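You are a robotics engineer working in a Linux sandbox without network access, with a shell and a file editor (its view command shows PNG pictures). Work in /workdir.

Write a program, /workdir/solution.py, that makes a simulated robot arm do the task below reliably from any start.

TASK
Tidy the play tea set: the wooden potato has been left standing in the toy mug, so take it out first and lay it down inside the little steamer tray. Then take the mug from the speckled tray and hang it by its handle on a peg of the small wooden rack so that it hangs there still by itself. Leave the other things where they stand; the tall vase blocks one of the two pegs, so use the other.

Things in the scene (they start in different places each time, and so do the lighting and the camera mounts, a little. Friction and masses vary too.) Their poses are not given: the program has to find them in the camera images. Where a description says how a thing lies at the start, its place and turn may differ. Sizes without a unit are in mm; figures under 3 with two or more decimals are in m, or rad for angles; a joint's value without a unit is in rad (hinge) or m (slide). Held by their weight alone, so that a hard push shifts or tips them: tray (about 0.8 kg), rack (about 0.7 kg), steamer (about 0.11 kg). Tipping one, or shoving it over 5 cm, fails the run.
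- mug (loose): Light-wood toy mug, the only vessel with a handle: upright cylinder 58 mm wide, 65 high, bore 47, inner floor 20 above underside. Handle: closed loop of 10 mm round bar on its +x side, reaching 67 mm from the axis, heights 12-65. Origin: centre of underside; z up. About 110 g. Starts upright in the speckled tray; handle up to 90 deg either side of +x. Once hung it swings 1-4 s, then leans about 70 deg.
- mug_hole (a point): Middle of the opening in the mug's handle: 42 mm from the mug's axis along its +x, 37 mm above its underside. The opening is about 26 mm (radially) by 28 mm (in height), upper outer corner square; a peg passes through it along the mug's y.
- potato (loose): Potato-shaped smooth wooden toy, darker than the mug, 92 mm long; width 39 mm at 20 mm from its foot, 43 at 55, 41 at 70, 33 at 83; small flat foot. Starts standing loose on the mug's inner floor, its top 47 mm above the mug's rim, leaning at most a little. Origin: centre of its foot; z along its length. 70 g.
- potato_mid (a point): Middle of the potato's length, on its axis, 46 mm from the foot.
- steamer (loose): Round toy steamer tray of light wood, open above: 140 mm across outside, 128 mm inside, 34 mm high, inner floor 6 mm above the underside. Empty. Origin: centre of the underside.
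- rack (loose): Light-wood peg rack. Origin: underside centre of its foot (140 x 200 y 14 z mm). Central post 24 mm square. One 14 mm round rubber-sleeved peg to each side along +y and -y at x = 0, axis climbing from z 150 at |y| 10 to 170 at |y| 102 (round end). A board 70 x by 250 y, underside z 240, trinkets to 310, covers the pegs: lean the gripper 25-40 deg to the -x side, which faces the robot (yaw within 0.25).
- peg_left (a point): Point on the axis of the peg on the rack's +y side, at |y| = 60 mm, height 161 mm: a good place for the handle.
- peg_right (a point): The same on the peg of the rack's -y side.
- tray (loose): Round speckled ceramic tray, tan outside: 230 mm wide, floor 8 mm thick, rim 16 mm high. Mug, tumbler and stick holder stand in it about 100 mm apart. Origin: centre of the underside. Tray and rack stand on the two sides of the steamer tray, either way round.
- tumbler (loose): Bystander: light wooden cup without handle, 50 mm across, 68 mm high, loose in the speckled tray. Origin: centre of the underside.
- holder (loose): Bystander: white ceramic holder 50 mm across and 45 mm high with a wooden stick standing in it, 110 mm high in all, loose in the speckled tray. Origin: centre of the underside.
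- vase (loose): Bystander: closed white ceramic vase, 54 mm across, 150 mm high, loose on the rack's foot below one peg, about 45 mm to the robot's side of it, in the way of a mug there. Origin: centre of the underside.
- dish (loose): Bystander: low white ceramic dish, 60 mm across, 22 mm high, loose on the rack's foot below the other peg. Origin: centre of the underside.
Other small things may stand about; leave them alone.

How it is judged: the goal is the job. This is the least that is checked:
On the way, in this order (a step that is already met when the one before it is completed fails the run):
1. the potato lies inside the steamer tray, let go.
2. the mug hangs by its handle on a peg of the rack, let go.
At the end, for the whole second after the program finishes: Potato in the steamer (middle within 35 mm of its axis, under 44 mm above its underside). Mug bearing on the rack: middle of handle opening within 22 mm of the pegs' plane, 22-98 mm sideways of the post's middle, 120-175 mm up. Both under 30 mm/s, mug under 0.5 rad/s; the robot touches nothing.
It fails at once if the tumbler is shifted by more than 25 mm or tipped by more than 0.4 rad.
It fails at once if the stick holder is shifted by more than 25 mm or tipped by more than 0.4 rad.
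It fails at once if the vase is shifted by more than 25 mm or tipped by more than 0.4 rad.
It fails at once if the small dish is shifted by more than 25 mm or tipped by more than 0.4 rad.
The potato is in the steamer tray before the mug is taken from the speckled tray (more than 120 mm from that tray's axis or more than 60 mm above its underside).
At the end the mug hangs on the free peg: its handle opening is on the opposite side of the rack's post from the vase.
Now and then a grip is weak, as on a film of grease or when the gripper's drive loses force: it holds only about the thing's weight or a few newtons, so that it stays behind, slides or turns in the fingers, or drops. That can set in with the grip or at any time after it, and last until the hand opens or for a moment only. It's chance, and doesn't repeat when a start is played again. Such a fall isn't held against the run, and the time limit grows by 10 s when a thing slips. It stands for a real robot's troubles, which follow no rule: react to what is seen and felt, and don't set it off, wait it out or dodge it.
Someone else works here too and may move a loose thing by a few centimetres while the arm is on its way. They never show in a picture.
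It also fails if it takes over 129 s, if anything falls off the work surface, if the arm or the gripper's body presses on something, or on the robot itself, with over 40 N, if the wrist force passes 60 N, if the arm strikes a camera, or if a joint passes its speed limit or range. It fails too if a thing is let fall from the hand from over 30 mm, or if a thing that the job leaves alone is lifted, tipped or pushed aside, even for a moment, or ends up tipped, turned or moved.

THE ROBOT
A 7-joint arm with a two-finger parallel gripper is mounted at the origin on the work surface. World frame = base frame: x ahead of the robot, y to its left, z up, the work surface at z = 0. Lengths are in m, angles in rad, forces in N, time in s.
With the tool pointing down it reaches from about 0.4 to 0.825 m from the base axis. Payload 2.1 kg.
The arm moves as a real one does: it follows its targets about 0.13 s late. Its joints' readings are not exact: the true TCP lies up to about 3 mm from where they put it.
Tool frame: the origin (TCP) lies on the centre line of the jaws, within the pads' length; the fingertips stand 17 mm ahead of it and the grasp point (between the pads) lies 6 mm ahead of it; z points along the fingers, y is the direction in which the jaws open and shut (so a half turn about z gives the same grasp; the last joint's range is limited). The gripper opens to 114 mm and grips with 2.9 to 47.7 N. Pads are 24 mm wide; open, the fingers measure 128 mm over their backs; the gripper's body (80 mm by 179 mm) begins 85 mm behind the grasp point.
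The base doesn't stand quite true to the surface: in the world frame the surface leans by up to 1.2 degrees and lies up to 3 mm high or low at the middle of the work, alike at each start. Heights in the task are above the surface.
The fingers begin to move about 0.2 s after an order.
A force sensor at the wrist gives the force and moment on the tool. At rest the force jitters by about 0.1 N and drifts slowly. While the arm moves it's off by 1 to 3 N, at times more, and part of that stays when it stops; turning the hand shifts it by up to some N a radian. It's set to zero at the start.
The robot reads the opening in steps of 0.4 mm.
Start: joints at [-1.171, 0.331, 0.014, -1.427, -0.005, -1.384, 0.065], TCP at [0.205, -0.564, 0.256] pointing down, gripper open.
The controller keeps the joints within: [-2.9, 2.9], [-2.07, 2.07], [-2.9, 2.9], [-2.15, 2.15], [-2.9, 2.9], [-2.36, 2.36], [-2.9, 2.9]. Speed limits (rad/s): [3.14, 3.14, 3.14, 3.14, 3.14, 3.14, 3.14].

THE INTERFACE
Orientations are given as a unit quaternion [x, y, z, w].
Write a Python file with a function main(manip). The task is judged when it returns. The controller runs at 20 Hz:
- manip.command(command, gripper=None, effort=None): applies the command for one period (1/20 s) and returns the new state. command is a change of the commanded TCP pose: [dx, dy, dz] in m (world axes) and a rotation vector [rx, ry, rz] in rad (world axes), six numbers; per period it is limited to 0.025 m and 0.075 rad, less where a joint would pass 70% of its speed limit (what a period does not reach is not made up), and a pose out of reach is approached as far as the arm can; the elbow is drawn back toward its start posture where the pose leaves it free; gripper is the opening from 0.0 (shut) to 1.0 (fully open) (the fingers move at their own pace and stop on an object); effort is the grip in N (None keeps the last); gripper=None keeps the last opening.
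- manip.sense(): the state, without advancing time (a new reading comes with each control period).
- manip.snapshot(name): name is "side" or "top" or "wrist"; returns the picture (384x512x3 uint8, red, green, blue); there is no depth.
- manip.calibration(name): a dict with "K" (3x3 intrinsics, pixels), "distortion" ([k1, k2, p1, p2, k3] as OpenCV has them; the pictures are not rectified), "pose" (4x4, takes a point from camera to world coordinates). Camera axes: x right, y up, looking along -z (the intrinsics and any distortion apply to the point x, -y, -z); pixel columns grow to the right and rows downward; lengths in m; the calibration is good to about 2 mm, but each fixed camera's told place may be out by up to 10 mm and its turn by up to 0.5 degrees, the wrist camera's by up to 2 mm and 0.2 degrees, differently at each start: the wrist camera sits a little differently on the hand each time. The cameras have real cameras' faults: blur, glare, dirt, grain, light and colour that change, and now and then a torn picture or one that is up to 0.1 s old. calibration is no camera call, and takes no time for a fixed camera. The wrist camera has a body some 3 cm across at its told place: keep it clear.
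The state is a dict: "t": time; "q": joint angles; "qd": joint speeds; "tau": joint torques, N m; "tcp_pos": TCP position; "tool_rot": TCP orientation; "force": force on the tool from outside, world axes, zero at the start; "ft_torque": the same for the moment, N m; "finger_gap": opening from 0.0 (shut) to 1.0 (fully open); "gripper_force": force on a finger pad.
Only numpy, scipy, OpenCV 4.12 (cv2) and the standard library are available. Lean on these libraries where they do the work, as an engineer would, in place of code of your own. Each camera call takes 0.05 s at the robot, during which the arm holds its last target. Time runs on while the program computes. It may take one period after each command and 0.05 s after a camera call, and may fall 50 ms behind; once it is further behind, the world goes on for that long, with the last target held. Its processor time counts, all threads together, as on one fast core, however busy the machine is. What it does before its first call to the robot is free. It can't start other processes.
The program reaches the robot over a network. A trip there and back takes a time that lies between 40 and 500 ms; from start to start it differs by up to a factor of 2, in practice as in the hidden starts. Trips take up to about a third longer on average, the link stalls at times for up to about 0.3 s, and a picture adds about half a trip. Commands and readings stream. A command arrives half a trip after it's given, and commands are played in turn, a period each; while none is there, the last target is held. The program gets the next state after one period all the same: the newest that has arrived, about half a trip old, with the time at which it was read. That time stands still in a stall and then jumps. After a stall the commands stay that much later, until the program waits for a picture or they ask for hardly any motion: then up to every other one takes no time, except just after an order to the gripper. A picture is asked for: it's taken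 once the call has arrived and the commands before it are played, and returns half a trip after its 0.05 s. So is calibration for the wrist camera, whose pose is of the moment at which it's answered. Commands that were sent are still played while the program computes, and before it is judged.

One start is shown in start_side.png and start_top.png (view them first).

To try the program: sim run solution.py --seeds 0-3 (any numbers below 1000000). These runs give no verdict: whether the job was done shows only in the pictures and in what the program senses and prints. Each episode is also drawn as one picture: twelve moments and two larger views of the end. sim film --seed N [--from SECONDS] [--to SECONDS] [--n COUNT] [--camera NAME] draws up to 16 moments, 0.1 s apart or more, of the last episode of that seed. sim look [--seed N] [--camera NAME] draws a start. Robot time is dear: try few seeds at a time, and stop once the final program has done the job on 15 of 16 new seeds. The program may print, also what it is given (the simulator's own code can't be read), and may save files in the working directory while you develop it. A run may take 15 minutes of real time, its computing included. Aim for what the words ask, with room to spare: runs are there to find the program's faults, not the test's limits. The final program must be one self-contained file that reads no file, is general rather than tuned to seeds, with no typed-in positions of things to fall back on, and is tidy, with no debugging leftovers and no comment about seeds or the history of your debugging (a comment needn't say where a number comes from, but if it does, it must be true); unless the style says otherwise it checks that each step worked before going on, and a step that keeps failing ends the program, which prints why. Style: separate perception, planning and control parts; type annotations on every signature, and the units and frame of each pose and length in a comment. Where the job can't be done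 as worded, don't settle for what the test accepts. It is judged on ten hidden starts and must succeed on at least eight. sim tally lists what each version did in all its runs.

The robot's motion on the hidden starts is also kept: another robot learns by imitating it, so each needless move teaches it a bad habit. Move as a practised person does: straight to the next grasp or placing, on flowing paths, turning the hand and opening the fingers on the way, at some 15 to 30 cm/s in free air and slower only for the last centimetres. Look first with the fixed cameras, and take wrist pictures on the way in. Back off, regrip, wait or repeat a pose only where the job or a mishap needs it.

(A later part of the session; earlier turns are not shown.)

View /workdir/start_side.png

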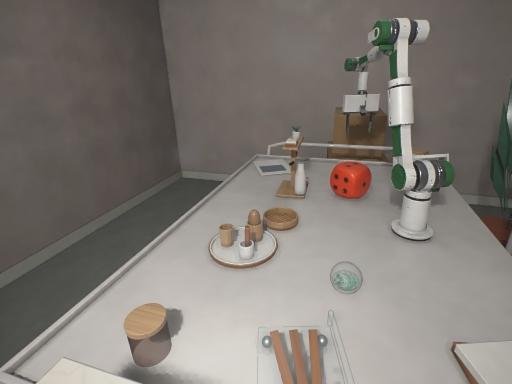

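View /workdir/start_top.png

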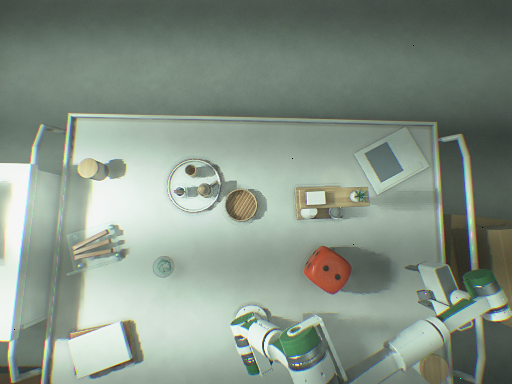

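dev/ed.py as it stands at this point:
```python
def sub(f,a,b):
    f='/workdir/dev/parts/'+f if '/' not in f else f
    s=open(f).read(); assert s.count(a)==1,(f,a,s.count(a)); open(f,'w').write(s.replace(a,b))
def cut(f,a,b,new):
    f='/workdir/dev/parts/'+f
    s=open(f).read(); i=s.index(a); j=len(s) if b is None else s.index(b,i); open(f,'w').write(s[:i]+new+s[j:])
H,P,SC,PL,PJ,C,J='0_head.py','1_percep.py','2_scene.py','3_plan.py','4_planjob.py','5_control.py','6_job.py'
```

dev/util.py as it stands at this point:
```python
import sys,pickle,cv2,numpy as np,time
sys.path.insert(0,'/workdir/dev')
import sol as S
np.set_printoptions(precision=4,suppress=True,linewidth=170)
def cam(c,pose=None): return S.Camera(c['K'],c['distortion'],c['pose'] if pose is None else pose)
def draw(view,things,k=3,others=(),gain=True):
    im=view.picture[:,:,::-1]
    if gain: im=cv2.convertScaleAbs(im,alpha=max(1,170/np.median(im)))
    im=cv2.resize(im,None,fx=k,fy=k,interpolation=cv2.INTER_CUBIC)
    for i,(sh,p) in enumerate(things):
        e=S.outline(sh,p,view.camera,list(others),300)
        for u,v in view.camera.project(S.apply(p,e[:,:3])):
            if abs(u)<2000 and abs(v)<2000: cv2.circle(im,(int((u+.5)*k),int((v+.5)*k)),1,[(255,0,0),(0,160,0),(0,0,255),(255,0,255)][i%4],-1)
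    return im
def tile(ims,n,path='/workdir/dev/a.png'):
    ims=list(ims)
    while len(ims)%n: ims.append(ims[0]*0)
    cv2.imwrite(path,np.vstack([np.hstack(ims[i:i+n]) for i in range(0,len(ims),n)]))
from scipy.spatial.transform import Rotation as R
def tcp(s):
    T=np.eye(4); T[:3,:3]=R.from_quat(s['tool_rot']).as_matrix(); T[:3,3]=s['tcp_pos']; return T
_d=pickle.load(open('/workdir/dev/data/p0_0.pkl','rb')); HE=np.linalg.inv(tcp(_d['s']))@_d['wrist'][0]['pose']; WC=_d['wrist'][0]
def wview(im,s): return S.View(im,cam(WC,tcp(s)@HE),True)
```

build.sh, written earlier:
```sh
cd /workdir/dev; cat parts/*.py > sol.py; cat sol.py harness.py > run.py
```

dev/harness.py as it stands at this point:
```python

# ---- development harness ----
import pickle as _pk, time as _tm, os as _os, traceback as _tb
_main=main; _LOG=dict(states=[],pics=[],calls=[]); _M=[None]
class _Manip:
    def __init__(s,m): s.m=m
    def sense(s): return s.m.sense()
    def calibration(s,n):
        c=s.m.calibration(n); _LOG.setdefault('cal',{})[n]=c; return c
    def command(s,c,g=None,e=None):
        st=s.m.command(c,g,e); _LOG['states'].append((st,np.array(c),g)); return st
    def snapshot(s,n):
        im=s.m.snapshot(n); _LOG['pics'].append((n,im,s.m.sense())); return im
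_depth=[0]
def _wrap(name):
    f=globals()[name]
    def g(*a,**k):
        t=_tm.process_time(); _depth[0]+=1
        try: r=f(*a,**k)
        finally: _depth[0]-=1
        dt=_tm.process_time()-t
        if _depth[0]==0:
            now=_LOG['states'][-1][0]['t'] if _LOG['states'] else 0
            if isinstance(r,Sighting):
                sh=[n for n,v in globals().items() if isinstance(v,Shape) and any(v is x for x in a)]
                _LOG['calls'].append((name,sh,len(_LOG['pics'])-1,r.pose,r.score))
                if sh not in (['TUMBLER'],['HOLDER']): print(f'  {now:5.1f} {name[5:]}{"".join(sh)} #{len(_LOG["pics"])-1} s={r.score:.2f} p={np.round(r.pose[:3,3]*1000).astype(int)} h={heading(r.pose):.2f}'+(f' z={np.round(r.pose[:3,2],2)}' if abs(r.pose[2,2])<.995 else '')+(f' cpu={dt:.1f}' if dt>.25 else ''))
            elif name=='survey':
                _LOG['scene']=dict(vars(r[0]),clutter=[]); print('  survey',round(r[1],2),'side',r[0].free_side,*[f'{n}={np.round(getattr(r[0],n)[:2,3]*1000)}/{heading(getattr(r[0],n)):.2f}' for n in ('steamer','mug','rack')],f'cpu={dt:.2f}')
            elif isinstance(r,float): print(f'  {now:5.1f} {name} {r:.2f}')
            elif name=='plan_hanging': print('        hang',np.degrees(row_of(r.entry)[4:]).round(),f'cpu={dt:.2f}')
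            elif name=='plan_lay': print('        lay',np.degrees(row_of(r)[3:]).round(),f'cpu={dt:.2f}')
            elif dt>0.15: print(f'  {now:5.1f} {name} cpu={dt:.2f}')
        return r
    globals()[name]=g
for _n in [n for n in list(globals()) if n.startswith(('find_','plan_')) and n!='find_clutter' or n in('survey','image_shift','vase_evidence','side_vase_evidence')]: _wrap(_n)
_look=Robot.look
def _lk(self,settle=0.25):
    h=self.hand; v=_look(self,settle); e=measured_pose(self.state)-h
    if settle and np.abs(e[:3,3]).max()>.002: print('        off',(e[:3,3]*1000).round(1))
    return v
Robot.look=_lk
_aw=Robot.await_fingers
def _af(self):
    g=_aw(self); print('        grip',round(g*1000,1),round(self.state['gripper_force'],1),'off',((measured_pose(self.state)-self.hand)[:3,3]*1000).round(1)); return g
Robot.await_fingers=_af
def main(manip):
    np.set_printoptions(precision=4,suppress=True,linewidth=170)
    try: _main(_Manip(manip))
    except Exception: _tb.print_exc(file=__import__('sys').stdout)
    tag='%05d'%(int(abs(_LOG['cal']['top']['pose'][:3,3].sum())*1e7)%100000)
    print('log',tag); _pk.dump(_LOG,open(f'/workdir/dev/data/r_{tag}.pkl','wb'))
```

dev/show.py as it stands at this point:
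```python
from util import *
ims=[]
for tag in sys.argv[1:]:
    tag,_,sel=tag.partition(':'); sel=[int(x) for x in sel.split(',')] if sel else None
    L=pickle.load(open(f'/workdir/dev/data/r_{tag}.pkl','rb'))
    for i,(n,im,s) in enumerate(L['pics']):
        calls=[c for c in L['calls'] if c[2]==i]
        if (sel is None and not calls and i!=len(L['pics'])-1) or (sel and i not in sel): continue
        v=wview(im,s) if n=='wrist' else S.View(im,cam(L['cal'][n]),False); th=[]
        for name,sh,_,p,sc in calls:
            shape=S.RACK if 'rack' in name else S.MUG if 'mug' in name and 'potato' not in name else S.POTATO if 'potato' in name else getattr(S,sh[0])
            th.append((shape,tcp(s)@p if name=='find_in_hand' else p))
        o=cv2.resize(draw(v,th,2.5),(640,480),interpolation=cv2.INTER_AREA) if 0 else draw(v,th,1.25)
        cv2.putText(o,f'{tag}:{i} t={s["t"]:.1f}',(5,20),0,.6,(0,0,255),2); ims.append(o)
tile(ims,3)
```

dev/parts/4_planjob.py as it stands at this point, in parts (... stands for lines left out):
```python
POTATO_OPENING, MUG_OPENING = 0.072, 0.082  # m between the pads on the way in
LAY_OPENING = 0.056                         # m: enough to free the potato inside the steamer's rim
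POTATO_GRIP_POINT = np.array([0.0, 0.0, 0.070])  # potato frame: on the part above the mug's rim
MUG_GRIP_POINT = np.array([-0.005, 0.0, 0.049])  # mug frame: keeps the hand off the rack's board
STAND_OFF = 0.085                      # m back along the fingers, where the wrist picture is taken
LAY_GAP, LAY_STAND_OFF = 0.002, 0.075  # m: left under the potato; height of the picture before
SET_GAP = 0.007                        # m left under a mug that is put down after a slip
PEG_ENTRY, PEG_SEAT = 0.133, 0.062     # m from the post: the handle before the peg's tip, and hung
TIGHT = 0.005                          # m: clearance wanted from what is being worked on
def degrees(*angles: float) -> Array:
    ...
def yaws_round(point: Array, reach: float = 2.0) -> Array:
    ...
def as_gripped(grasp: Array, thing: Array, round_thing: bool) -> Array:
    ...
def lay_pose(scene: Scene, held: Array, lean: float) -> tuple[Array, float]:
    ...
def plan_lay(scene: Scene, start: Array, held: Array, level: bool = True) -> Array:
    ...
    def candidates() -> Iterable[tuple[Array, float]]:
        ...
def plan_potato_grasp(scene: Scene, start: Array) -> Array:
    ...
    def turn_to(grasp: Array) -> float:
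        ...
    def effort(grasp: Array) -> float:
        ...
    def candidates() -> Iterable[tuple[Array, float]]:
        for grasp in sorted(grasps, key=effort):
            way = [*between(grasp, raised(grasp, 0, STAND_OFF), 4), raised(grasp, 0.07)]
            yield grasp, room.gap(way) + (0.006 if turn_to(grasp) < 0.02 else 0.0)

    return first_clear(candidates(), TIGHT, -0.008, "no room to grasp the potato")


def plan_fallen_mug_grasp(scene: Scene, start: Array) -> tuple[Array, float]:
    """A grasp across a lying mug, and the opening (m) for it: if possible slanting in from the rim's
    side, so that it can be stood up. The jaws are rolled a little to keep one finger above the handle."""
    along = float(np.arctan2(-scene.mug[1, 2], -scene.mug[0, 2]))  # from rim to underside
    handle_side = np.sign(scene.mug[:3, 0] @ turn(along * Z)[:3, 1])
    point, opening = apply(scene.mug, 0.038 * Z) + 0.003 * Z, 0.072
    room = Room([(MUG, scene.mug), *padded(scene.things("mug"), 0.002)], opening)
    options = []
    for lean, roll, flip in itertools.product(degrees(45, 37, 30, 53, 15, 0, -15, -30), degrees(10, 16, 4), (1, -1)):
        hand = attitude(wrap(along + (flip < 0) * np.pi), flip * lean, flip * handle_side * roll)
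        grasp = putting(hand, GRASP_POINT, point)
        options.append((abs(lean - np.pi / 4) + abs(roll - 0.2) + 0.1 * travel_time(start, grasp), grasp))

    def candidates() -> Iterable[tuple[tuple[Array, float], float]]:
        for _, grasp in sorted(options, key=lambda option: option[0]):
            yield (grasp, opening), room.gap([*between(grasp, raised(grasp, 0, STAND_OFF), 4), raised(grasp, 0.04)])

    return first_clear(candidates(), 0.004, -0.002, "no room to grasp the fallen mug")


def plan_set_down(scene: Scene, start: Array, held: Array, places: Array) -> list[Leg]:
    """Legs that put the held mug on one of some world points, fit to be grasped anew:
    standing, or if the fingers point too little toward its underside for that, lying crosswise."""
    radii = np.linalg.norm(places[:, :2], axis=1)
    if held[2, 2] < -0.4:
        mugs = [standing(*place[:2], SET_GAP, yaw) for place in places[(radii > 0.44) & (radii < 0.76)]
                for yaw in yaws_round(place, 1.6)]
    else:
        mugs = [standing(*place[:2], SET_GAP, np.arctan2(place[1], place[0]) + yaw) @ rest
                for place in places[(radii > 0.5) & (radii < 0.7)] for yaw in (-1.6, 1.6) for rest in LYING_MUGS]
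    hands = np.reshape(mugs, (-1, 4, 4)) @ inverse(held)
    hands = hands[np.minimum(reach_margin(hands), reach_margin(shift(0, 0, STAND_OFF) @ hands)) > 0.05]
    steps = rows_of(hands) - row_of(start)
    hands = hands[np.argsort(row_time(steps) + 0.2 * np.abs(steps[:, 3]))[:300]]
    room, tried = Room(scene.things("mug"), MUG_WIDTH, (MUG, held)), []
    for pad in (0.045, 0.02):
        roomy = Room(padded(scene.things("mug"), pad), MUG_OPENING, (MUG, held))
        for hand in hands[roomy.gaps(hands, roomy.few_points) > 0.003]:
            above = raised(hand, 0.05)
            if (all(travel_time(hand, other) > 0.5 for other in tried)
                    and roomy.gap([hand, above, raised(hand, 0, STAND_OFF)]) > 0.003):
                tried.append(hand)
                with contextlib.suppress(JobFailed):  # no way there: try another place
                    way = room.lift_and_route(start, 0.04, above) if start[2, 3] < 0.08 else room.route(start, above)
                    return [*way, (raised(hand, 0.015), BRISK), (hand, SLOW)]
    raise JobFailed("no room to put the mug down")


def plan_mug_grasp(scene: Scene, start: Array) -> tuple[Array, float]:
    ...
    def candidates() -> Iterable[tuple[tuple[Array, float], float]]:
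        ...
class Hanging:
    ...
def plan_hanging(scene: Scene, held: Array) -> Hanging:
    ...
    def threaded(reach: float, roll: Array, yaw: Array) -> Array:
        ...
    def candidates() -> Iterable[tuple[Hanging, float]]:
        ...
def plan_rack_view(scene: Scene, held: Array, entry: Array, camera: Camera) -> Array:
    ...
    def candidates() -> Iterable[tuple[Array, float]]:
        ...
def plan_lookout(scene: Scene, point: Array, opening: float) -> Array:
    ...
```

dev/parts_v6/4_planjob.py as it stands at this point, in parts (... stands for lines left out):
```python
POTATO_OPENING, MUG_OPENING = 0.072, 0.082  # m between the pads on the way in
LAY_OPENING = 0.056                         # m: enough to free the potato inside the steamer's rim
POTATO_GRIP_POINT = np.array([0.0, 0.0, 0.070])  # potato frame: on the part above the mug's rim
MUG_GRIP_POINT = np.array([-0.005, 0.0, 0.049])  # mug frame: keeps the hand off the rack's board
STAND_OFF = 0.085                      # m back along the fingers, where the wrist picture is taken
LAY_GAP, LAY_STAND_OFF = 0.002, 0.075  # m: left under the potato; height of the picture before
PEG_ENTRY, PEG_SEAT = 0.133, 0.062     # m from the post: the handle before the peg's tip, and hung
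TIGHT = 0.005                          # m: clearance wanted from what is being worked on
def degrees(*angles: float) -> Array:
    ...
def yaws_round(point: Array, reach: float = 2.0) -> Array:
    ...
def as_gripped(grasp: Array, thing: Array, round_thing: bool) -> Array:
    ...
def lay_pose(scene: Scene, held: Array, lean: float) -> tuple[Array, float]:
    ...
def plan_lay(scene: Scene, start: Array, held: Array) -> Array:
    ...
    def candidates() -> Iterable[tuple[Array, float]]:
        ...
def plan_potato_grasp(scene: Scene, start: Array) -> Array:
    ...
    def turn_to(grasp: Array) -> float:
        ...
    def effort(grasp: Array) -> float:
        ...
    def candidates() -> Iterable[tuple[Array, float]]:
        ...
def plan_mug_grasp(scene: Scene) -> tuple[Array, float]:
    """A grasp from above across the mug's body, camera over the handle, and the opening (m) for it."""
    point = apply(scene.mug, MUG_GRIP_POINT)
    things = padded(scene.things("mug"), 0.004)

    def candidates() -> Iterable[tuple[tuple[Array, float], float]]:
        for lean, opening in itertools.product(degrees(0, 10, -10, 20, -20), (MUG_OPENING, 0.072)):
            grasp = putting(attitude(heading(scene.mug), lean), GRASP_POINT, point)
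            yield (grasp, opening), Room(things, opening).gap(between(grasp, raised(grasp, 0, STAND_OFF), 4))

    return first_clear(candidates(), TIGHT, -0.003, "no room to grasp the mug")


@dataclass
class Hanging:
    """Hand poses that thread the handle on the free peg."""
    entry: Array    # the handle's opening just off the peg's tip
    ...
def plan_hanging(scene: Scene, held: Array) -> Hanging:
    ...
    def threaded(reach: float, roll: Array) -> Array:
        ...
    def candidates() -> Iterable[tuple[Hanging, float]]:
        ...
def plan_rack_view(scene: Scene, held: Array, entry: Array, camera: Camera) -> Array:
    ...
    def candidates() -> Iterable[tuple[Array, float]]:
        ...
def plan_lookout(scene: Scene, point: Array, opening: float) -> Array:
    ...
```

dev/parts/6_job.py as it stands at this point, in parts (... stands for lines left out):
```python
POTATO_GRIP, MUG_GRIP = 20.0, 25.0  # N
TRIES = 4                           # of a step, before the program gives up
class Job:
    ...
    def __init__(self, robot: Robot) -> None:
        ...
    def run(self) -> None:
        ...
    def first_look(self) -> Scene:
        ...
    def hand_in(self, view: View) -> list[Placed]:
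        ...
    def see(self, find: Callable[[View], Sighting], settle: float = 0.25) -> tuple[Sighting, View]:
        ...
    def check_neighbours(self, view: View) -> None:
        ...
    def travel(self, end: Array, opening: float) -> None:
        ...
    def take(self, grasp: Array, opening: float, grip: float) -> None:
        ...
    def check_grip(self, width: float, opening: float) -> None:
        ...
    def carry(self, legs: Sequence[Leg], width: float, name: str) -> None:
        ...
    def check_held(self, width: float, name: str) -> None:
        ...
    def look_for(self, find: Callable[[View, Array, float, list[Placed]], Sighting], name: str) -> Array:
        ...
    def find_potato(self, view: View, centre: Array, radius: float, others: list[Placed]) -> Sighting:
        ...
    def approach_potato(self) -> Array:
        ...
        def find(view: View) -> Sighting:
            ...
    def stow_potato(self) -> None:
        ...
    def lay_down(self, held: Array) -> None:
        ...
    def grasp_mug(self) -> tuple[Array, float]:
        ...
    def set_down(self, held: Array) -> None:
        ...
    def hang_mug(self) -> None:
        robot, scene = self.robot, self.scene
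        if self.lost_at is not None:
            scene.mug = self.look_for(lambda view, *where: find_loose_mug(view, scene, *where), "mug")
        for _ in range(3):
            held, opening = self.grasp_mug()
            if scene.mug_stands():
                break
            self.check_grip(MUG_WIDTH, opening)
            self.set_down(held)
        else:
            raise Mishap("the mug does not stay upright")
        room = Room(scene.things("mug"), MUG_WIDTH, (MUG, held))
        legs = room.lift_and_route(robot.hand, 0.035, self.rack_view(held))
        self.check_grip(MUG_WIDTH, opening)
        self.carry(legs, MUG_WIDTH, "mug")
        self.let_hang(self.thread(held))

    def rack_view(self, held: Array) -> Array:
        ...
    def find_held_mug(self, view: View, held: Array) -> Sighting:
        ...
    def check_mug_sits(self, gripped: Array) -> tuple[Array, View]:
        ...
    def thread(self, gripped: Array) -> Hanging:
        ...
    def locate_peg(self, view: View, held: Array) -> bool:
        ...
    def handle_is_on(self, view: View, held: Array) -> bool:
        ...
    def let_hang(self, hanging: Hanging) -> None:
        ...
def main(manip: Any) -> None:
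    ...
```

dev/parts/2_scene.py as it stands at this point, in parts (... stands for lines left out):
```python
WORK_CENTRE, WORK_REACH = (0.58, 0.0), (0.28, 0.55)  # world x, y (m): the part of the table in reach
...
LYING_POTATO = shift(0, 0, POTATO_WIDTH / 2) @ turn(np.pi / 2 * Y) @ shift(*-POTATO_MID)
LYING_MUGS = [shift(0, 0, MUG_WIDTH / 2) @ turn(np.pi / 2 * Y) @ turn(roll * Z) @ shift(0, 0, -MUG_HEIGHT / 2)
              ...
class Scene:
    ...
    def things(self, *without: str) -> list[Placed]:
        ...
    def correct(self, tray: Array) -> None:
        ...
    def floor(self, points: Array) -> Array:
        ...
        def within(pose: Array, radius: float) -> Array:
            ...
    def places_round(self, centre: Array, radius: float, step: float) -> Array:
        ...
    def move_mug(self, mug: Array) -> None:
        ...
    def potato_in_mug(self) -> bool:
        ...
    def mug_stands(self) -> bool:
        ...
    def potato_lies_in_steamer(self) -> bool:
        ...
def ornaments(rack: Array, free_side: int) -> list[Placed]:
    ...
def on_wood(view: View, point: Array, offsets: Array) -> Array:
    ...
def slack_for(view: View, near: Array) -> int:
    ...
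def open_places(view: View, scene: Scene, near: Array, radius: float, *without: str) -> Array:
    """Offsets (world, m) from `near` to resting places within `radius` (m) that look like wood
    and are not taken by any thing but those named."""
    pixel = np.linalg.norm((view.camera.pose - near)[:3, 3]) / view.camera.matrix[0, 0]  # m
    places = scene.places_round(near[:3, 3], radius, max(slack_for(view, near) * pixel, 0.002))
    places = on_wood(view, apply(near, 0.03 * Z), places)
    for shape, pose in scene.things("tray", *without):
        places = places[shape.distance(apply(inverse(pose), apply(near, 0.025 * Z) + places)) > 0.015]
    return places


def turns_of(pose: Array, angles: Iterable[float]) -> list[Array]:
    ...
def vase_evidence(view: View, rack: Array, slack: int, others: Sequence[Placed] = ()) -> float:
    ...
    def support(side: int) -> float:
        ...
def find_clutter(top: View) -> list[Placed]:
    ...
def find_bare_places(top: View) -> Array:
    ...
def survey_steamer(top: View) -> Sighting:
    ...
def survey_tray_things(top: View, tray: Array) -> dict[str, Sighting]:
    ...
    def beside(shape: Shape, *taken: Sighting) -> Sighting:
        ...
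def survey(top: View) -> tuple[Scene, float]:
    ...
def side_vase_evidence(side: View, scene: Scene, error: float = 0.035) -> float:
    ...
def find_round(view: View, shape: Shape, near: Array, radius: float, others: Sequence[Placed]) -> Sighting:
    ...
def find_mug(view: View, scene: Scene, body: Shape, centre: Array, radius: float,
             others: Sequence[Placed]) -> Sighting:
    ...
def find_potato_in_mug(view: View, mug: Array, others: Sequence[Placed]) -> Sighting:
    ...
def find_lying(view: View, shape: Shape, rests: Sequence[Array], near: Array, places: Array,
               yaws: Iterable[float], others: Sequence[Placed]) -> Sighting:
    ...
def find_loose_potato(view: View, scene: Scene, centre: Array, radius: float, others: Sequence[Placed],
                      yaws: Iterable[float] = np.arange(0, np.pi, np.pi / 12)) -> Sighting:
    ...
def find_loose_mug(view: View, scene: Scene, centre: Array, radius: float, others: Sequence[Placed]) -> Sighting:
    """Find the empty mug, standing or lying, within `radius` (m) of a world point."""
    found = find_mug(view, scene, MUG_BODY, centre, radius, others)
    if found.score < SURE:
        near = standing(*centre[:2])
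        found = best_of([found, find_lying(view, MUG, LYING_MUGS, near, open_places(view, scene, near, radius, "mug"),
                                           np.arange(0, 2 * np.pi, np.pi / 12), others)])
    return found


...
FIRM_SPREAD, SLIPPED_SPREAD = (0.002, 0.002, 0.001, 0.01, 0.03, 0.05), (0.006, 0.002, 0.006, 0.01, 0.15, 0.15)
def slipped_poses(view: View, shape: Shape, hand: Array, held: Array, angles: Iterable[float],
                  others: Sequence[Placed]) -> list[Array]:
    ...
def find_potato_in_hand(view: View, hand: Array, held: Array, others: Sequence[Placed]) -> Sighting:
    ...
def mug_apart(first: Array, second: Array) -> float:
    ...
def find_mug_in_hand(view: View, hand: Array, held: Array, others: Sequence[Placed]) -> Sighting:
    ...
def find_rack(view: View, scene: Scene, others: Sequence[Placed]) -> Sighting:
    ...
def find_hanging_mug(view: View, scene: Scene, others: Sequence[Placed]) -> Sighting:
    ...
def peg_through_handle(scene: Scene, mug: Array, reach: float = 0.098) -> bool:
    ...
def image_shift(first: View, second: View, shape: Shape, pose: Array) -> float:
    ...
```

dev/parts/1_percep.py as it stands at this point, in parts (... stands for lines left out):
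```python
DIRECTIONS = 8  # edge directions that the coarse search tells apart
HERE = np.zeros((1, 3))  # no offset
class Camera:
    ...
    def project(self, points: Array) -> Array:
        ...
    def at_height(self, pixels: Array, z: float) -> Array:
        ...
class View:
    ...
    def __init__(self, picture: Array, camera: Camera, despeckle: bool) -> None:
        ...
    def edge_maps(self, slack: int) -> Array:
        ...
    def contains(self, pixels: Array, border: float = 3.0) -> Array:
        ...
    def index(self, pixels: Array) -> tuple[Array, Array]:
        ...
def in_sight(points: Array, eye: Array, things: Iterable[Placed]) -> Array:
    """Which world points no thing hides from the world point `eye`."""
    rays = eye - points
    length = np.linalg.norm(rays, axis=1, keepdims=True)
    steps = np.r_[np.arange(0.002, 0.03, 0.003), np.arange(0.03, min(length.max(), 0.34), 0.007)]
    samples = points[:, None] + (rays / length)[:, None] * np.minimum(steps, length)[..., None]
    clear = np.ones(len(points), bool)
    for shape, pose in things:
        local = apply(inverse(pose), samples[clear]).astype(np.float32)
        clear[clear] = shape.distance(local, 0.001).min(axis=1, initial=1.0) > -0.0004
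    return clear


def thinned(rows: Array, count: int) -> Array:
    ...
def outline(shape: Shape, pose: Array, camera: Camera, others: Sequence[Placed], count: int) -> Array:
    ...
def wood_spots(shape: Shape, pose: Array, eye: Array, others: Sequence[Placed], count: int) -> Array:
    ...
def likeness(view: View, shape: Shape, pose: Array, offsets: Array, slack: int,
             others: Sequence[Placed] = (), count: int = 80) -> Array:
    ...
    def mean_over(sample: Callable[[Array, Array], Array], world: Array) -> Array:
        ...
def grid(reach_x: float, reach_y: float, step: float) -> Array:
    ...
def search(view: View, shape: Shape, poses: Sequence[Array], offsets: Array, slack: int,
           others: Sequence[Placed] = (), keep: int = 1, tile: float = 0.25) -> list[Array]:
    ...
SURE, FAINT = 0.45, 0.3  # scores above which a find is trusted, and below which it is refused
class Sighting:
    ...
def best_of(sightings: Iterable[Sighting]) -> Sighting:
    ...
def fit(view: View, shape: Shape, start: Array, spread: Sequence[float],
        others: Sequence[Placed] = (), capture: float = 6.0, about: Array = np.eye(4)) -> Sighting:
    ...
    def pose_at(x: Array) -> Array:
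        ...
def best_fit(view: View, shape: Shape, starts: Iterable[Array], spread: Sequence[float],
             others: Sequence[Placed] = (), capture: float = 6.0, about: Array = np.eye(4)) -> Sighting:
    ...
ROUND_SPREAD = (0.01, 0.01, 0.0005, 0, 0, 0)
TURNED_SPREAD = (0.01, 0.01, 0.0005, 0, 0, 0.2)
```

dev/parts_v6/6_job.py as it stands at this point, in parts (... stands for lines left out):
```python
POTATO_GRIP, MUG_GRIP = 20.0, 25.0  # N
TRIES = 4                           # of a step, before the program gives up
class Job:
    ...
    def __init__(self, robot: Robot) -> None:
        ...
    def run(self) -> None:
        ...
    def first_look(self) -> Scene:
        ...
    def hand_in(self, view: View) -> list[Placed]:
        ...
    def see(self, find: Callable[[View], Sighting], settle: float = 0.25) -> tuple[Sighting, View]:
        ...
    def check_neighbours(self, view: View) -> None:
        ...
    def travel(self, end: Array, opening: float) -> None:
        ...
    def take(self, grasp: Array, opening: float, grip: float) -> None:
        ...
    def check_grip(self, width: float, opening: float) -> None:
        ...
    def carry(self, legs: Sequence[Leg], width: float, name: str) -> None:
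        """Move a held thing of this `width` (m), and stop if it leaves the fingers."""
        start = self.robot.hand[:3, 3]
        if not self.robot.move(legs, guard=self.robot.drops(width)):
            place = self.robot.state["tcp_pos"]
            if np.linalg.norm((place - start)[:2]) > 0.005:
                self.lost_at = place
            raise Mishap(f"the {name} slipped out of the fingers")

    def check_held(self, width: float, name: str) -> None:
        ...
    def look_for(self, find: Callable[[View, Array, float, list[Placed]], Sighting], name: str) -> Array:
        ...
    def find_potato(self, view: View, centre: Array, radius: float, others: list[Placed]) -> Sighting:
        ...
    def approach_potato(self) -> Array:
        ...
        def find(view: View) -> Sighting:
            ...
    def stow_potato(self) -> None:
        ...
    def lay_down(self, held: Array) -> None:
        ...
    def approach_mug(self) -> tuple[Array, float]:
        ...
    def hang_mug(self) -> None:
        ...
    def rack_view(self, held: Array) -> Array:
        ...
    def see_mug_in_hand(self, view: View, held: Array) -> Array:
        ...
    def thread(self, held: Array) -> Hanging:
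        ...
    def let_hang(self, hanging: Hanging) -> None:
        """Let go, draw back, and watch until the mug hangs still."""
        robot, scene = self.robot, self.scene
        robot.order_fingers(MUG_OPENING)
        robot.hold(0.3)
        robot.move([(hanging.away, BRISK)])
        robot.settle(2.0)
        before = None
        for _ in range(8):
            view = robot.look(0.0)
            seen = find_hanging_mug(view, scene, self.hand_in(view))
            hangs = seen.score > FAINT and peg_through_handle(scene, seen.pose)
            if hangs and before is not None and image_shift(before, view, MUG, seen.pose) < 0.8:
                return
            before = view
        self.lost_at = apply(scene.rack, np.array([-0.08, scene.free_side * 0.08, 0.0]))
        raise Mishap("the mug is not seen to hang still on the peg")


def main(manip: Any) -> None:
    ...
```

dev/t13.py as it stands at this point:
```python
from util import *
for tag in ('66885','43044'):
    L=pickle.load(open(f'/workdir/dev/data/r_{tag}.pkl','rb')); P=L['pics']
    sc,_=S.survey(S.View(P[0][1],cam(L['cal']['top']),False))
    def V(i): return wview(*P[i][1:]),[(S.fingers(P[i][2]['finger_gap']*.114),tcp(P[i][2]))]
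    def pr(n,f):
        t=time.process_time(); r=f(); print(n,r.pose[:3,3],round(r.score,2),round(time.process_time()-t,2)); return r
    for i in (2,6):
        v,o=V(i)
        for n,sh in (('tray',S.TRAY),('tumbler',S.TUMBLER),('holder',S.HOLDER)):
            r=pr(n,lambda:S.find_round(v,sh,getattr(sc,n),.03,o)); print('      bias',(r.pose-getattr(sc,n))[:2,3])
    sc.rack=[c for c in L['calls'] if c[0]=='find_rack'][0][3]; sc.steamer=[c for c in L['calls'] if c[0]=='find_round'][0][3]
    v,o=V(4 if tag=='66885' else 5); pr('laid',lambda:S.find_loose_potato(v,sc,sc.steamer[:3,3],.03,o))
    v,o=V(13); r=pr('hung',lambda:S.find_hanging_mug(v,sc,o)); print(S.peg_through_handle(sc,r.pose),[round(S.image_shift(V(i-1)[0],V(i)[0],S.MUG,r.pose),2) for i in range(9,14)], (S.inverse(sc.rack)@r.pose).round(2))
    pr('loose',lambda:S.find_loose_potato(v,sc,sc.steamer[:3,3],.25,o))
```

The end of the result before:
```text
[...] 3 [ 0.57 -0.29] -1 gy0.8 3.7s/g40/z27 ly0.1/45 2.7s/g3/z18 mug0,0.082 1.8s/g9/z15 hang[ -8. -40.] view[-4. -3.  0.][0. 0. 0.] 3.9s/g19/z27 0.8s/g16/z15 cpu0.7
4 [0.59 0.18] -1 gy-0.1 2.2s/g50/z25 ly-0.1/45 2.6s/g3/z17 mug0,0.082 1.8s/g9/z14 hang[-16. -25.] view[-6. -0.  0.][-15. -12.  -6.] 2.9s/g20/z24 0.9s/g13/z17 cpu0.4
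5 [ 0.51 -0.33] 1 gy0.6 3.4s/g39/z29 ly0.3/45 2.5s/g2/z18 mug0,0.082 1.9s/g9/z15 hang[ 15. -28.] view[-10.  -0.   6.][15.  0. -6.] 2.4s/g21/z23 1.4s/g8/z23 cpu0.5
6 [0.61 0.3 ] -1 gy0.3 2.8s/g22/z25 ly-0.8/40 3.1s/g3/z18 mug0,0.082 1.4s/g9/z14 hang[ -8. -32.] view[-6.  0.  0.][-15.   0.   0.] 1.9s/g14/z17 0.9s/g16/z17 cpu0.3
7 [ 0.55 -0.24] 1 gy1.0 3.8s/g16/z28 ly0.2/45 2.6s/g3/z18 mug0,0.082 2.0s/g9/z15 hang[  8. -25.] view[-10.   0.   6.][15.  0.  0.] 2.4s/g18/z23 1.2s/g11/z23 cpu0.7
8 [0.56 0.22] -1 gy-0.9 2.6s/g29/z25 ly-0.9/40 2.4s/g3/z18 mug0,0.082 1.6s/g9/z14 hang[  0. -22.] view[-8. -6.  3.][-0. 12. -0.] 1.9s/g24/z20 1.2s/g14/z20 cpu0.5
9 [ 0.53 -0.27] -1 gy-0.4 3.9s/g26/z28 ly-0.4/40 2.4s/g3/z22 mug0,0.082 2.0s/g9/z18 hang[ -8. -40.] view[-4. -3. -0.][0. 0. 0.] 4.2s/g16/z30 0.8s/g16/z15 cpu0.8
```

```bash
cd /workdir/dev; python3 - <<'E'
from ed import *
f='/workdir/dev/harness.py'
sub(f,'''    def command(s,c,g=None,e=None):
''','''    def command(s,c,g=None,e=None):
        if g==0.0: s.n+=1; s.k=0; s.eff=e; s.w=None
        elif s.k or (s.n and np.abs(c).max()>3e-4 and s.m.sense()['gripper_force']>5): s.k+=1
        for n,k0,dur,kind in _FAULTS:
            if s.n==n and g is None:
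                if s.k==k0: print('   FAULT',kind); g,e=(s.m.sense()['finger_gap']+0.05,None) if kind=='open' else (0.0,2.9)
                if s.k==k0+dur: g,e=0.0,s.eff
''')
sub(f,"    def __init__(s,m): s.m=m","    def __init__(s,m): s.m=m; s.n=0; s.k=0")
sub(f,"class _Manip:","_FAULTS=eval(open('/workdir/dev/fault.txt').read())\nclass _Manip:")
sub(f,"print(f'  {now:5.1f} {name[5:]}","print(f'  {now:5.1f} {name[5:]}")
sub(f,"_LOG['calls'].append((name,sh,len(_LOG['pics'])-1,r.pose,r.score))","_LOG['calls'].append((name,sh,len(_LOG['pics'])-1,r.pose,r.score))\n                if 'in_hand' in name: r0=r; r=Sighting(inverse(a[1])@r.pose,r.score); name_apart=mug_apart(r.pose,a[2]); print(f'  {now:5.1f} {name[5:]} s={r.score:.2f} apart={name_apart*1000:.1f} z={np.round(r.pose[:3,2],2)} cpu={dt:.1f}'); return r0")
sub('/workdir/dev/show.py',"tcp(s)@p if name=='find_in_hand' else p","p")
E
sh build.sh; cd ..; echo "[(1,1,12,'open'),(3,48,8,'open')]" > dev/fault.txt; sim run dev/run.py --seeds 12; sim tally | tail -2
```

```text
seed 12: ran (57.82 s, 4.99 s of it while the program computed)
  peaks (forces smoothed over 0.04 s; joint_speed as a share of its limit): {'wrist_N': 2.54, 'joint_speed': 0.53}
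  printed:
      survey 0.6 side 1 steamer=[467.  65.]/0.00 mug=[573. 276.]/-0.48 rack=[ 633. -189.]/-0.17 cpu=1.16
        0.0 vase_evidence 0.49
        5.5 roundTRAY #1 s=0.68 p=[517 292   1] h=0.00
        5.5 mugFULL_MUG_BODY #1 s=0.67 p=[570 272   9] h=-0.41
        5.5 potato_in_mug #1 s=0.60 p=[570 272  29] h=-0.41
            lay [31.  0. 45.] cpu=0.05
            grip 41.9 19.9 off [0.2 0.4 0.2]
       FAULT open
    Try 1 to lay the potato in the steamer: the potato slipped out of the fingers.
       13.2 mugFULL_MUG_BODY #2 s=0.77 p=[569 275   9] h=-0.40
       13.2 potato_in_mug #2 s=0.79 p=[569 275  29] h=-0.40
       16.4 mugFULL_MUG_BODY #3 s=0.69 p=[570 272   9] h=-0.42
       16.4 potato_in_mug #3 s=0.66 p=[570 272  29] h=-0.42
            lay [31.  0. 45.] cpu=0.04
            grip 41.9 19.8 off [0.1 0.5 0. ]
       22.8 roundSTEAMER #4 s=0.64 p=[467  64  -2] h=0.00
       22.8 potato_in_hand s=0.67 apart=1.5 z=[ 0.69  0.   -0.72] cpu=0.0
            lay [31.  0. 45.] cpu=0.01
       26.0 loose_potato #5 s=0.65 p=[425  38  22] h=0.73 z=[0.85 0.52 0.08]
       28.6 loose_mug #6 s=0.62 p=[571 275   9] h=-0.40
            hang [  8. -32.] cpu=0.02
            grip 58.6 25.0 off [-0.7 -0.5 -0.8]
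       34.4 mug_in_hand s=0.59 apart=1.4 z=[ 0.01  0.   -1.  ] cpu=0.1
       34.4 rack #7 s=0.75 p=[ 636 -191   -7] h=-0.15
       34.4 vase_evidence 0.46
            hang [ 15. -36.] cpu=0.02
       FAULT open
       40.4 hanging_mug #9 s=0.14 p=[ 685 -101  103] h=0.10 z=[-0.95  0.02  0.3 ]
       40.4 hanging_mug #10 s=0.14 p=[ 676 -114   99] h=0.15 z=[-0.92  0.13  0.38]
       40.4 hanging_mug #11 s=0.13 p=[ 685 -100  103] h=0.06 z=[-0.95  0.02  0.3 ]
       40.4 hanging_mug #12 s=0.15 p=[ 685 -101  103] h=0.11 z=[-0.95  0.04  0.3 ]
       40.4 hanging_mug #13 s=0.14 p=[ 685 -100  103] h=0.04 z=[-0.95  0.    0.3 ]
       40.4 hanging_mug #14 s=0.16 p=[ 685 -102  104] h=0.20 z=[-0.96  0.03  0.28]
       40.4 hanging_mug #15 s=0.14 p=[ 686 -102  104] h=0.15 z=[-0.96  0.04  0.29]
       40.4 hanging_mug #16 s=0.15 p=[ 685 -100  103] h=0.06 z=[-0.96  0.02  0.3 ]
    Try 1 to hang the mug: the mug is not seen to hang still on the peg.
       51.7 loose_mug #17 s=0.41 p=[ 700 -331   23] h=1.40 z=[-0.99  0.15 -0.06] cpu=4.5
       51.7 loose_mug #18 s=0.53 p=[688 -58  -4] h=-0.62
    Stopped: no room to grasp the mug.
    log 32278
seed 12 drawn, picture: /workdir/pics/film_18_12.png
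1 run
version 7, dev/run.py: 1 runs, on seeds 12; peak wrist force 2 N, highest fall 65 mm, largest shift of a thing to be left alone 0 mm
The program as it stands hasn't run.
```

View /workdir/pics/film_18_12.png

```bash
cd /workdir/dev; python3 show.py 32278:2,7,8,9,17,18
```

View /workdir/dev/a.png

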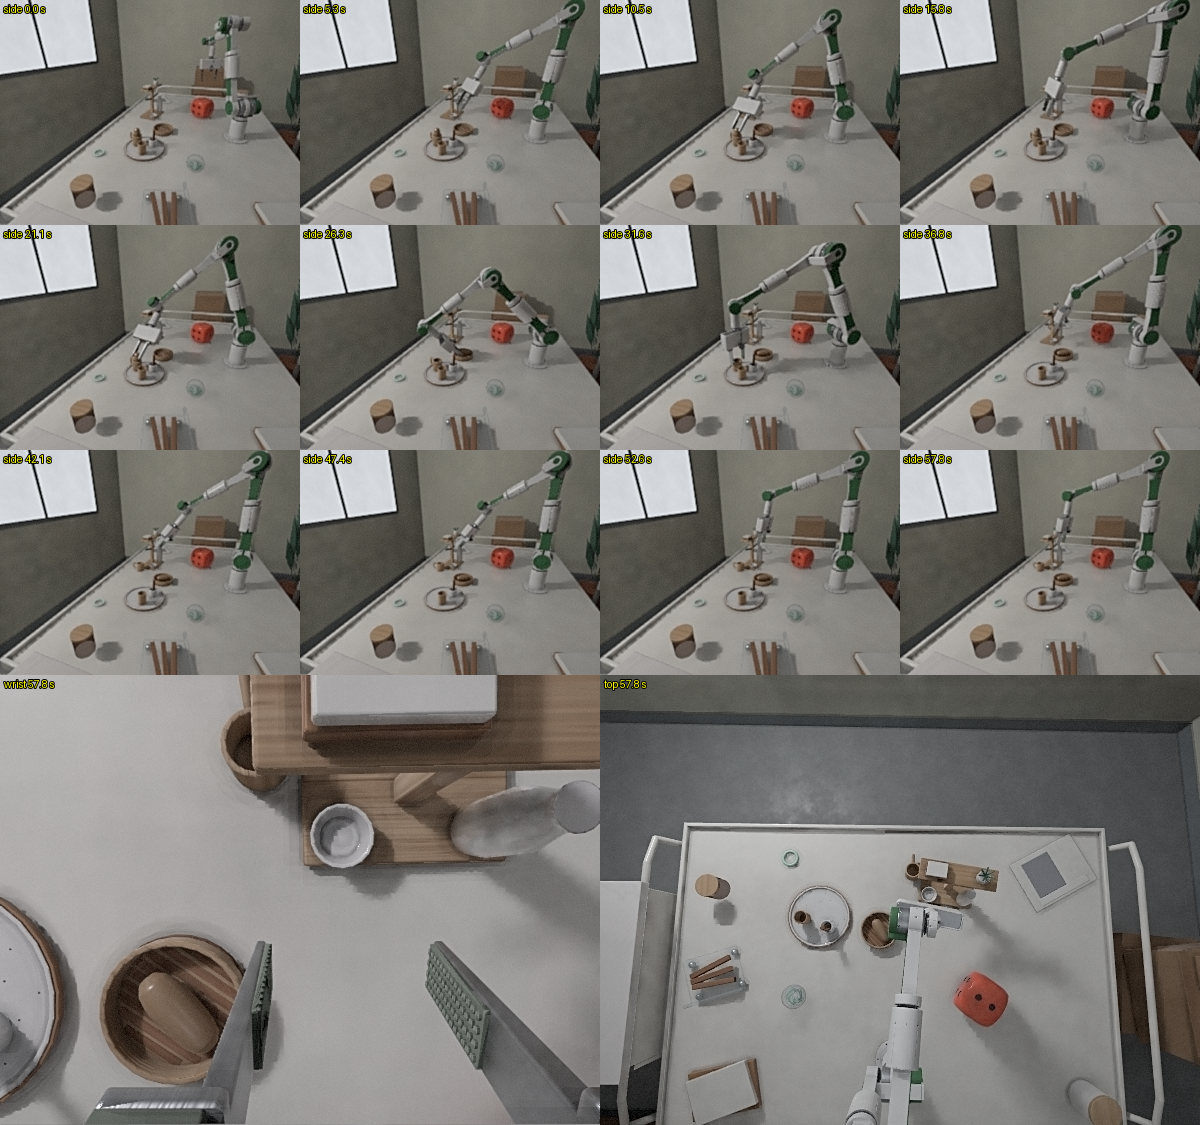

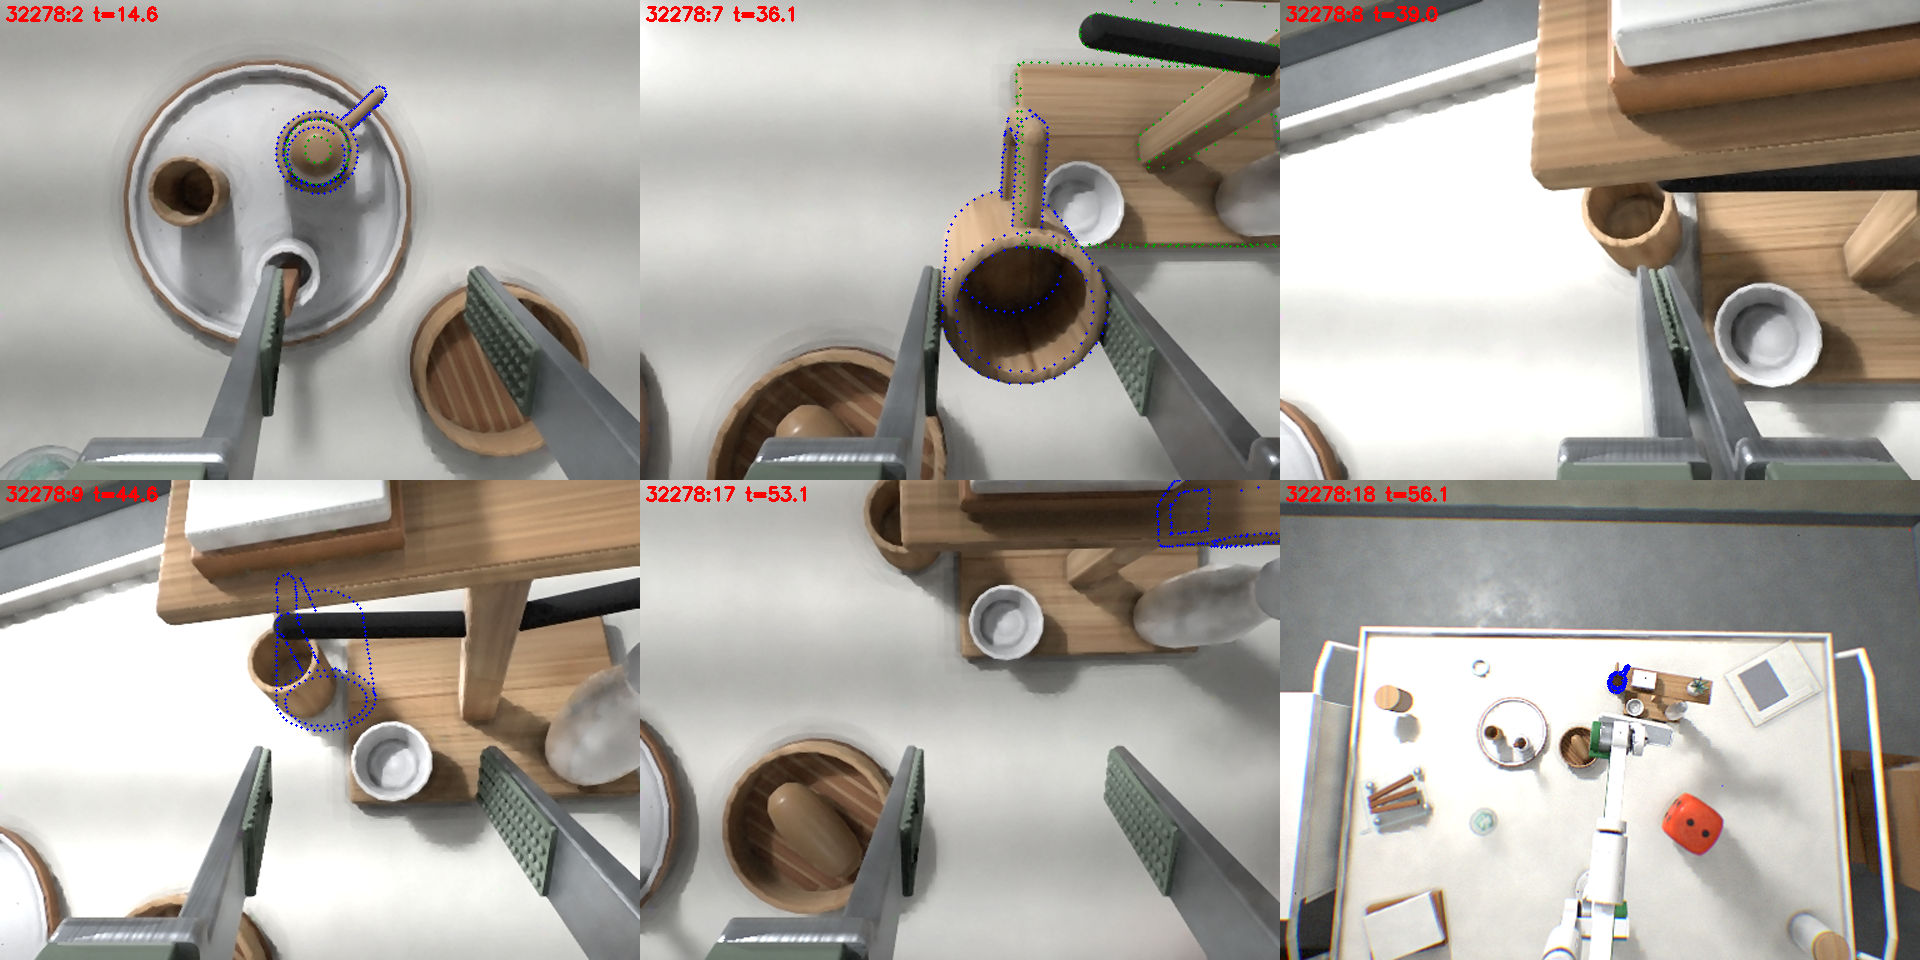

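```bash
cd /workdir/dev; python3 - <<'E'
from ed import *
cut(PJ,"def plan_fallen_mug_grasp","def plan_set_down",'''def plan_rescue_grasp(scene: Scene, start: Array) -> tuple[Array, float]:
    """Any grasp across a fallen or cornered mug, and the opening (m) for it.

    A lying mug is best taken slanting in from its rim's side, so that it can be stood up, with the
    jaws rolled a little to keep one finger above the handle.
    """
    point, opening = apply(scene.mug, 0.041 * Z) + 0.003 * Z, 0.074
    if scene.mug_stands():
        options = [(abs(lean), attitude(yaw, lean, roll)) for yaw, lean, roll in itertools.product(
            yaws_round(point), degrees(0, 20, 35, 50, -20, -35), (0.0,)) if abs(np.sin(yaw - heading(scene.mug))) < 0.7]
    else:
        along = float(np.arctan2(-scene.mug[1, 2], -scene.mug[0, 2]))  # from rim to underside
        handle_side = np.sign(scene.mug[:3, 0] @ turn(along * Z)[:3, 1])
        options = [(abs(lean - np.pi / 4) + abs(roll - 0.2),
                    attitude(wrap(along + (flip < 0) * np.pi), flip * lean, flip * handle_side * roll))
                   for lean, roll, flip in itertools.product(degrees(45, 37, 30, 53, 15, 0, -15, -30),
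                                                             degrees(10, 16, 4), (1, -1))]
    grasps = [putting(hand, GRASP_POINT, point) for _, hand in options]
    costs = [cost + 0.2 * travel_time(start, grasp) for (cost, _), grasp in zip(options, grasps)]
    room = Room([(MUG, scene.mug), *padded(scene.things("mug"), 0.002)], opening)

    def candidates() -> Iterable[tuple[tuple[Array, float], float]]:
        for grasp in np.array(grasps)[np.argsort(costs)]:
            yield (grasp, opening), room.gap([*between(grasp, raised(grasp, 0, STAND_OFF), 4), raised(grasp, 0.04)])

    return first_clear(candidates(), TIGHT, -0.002, "no room to grasp the mug")


''')
sub(PJ,'''        options = [(abs(lean), attitude(yaw, lean, roll)) for yaw, lean, roll in itertools.product(
            yaws_round(point), degrees(0, 20, 35, 50, -20, -35), (0.0,)) if abs(np.sin(yaw - heading(scene.mug))) < 0.7]''','''        options = [(abs(lean), attitude(yaw, lean)) for yaw in yaws_round(point)
                   for lean in degrees(0, 20, 35, 50, -20, -35) if abs(np.sin(yaw - heading(scene.mug))) < 0.7]''')
sub(PJ,'''    """A grasp from above across the mug's body, camera over the handle, and the opening (m) for it."""
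    if not scene.mug_stands():
        return plan_fallen_mug_grasp(scene, start)
''','''    """A grasp across the mug's body and the opening (m) for it. For hanging it has to be from
    above with the camera over the handle; where that can't be had, any grasp will do."""
''')
sub(PJ,'''    return first_clear(candidates(), TIGHT, -0.003, "no room to grasp the mug")
''','''    if scene.mug_stands():
        with contextlib.suppress(JobFailed):
            return first_clear(candidates(), TIGHT, -0.003, "no room over the mug")
    return plan_rescue_grasp(scene, start)


def fit_to_hang(held: Array) -> bool:
    """Whether a mug at this pose in the tool frame has its handle on the camera's side."""
    return bool(held[0, 0] > 0.9 and abs(held[1, 0]) < 0.15)
''')
sub(J,'''            if scene.mug_stands():
                break''','''            if fit_to_hang(held):
                break''')
sub(J,'raise Mishap("the mug does not stay upright")','raise Mishap("the mug can\'t be grasped so as to hang it")')
sub(SC,'''        places = places[shape.distance(apply(inverse(pose), apply(near, 0.025 * Z) + places)) > 0.015]
    return places
''','''        places = places[shape.distance(apply(inverse(pose), apply(near, 0.025 * Z) + places)) > 0.015]
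    return places[in_sight(apply(near, 0.03 * Z) + places, view.camera.pose[:3, 3], [(RACK_BULK, scene.rack)])]
''')
sub(SC,'''that look like wood
    and are not taken by any thing but those named."""''','''that look like wood,
    are not hidden by the rack, and are not taken by any thing but those named."""''')
sub(P,"min(length.max(), 0.34)","min(length.max(initial=0), 0.34)")
sub(SC,'''    found = find_mug(view, scene, MUG_BODY, centre, radius, others)
''','''    others = [(RACK_BULK, scene.rack), *others]
    found = find_mug(view, scene, MUG_BODY, centre, radius, others)
''')
sub(J,"if np.linalg.norm((place - start)[:2]) > 0.005:","if np.linalg.norm((place - start)[:2]) > 0.04:  # else it is about where it was taken")
cut(J,"        before = None\n","        self.lost_at = apply(scene.rack",'''        before, misses = None, 0
        for _ in range(10):
            view = robot.look(0.0)
            seen = find_hanging_mug(view, scene, self.hand_in(view))
            if seen.score > FAINT and peg_through_handle(scene, seen.pose):
                if before is not None and image_shift(before, view, MUG, seen.pose) < 0.8:
                    return
            elif (misses := misses + 1) == 4:
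                break
            before = view
''')
E
sh build.sh; cat > t26.py <<'E'
from util import *
L=pickle.load(open('data/r_32278.pkl','rb')); sc=S.Scene(**L['scene']); sc.free_side=1
sc.rack=[c for c in L['calls'] if c[0]=='find_rack'][0][3]; sc.potato=[c for c in L['calls'] if c[0]=='find_loose_potato'][0][3]; sc.steamer=[c for c in L['calls'] if c[1]==['STEAMER']][0][3]
for i in (9,17,18):
    n,im,s=L['pics'][i]; v=wview(im,s) if n=='wrist' else S.View(im,cam(L['cal'][n]),False); t=time.process_time()
    r=S.find_loose_mug(v,sc,np.array([.57,-.1,0]),.25 if n=='wrist' else .55,[(S.fingers(.072),tcp(s))] if n=='wrist' else []); print(i,round(r.score,2),r.pose[:3,3],S.heading(r.pose),r.pose[2,2],time.process_time()-t)
sc.mug=r.pose; t=time.process_time(); g,op=S.plan_mug_grasp(sc,tcp(s)); print(S.row_of(g),op,time.process_time()-t); held=S.as_gripped(g,sc.mug,False); print(S.fit_to_hang(held))
rm=S.Room(sc.things(),op); r=rm.route(tcp(s),S.raised(g,0,.085)); print((rm.gaps(S.trajectory(tcp(s),r),rm.points)*1000).round()[::2])
r=S.plan_set_down(sc,g,held,S.find_bare_places(S.View(L['pics'][0][1],cam(L['cal']['top']),False))); rm=S.Room(sc.things('mug'),.058,(S.MUG,held)); print(S.row_of(r[-1][0]),(rm.gaps(S.trajectory(g,r),rm.points)*1000).round()[::2])
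E
python3 t26.py
```

```text
9 0.32 [ 0.7488 -0.0991  0.0238] 2.952812247799121 0.02975789943049671 5.80264447
17 0.5 [ 0.6912 -0.0567 -0.0041] -2.0708146281457953 0.999900381654013 0.45769941599999964
18 0.56 [ 0.6266 -0.1057  0.0243] -0.959180725567393 0.01187588431529228 6.477266965
[ 0.6634 -0.0793  0.032   0.6065 -0.1745  0.7854] 0.074 0.02009619199999868
False
[50. 50. 50. 50. 50. 36. 29. 36. 46. 48. 42. 33. 29. 39. 42. 42. 48. 50. 50. 48. 50. 50. 50. 49. 47.]
[ 0.6644  0.1453  0.051   0.6116  0.0137 -0.7772] [-7. -7. -2.  6.  6. 17. 30. 38. 36. 33. 30. 27. 27. 30. 31. 32. 34. 39. 45. 50. 50. 50. 48. 38. 28. 19. 13.  9.  7.  7.]
```

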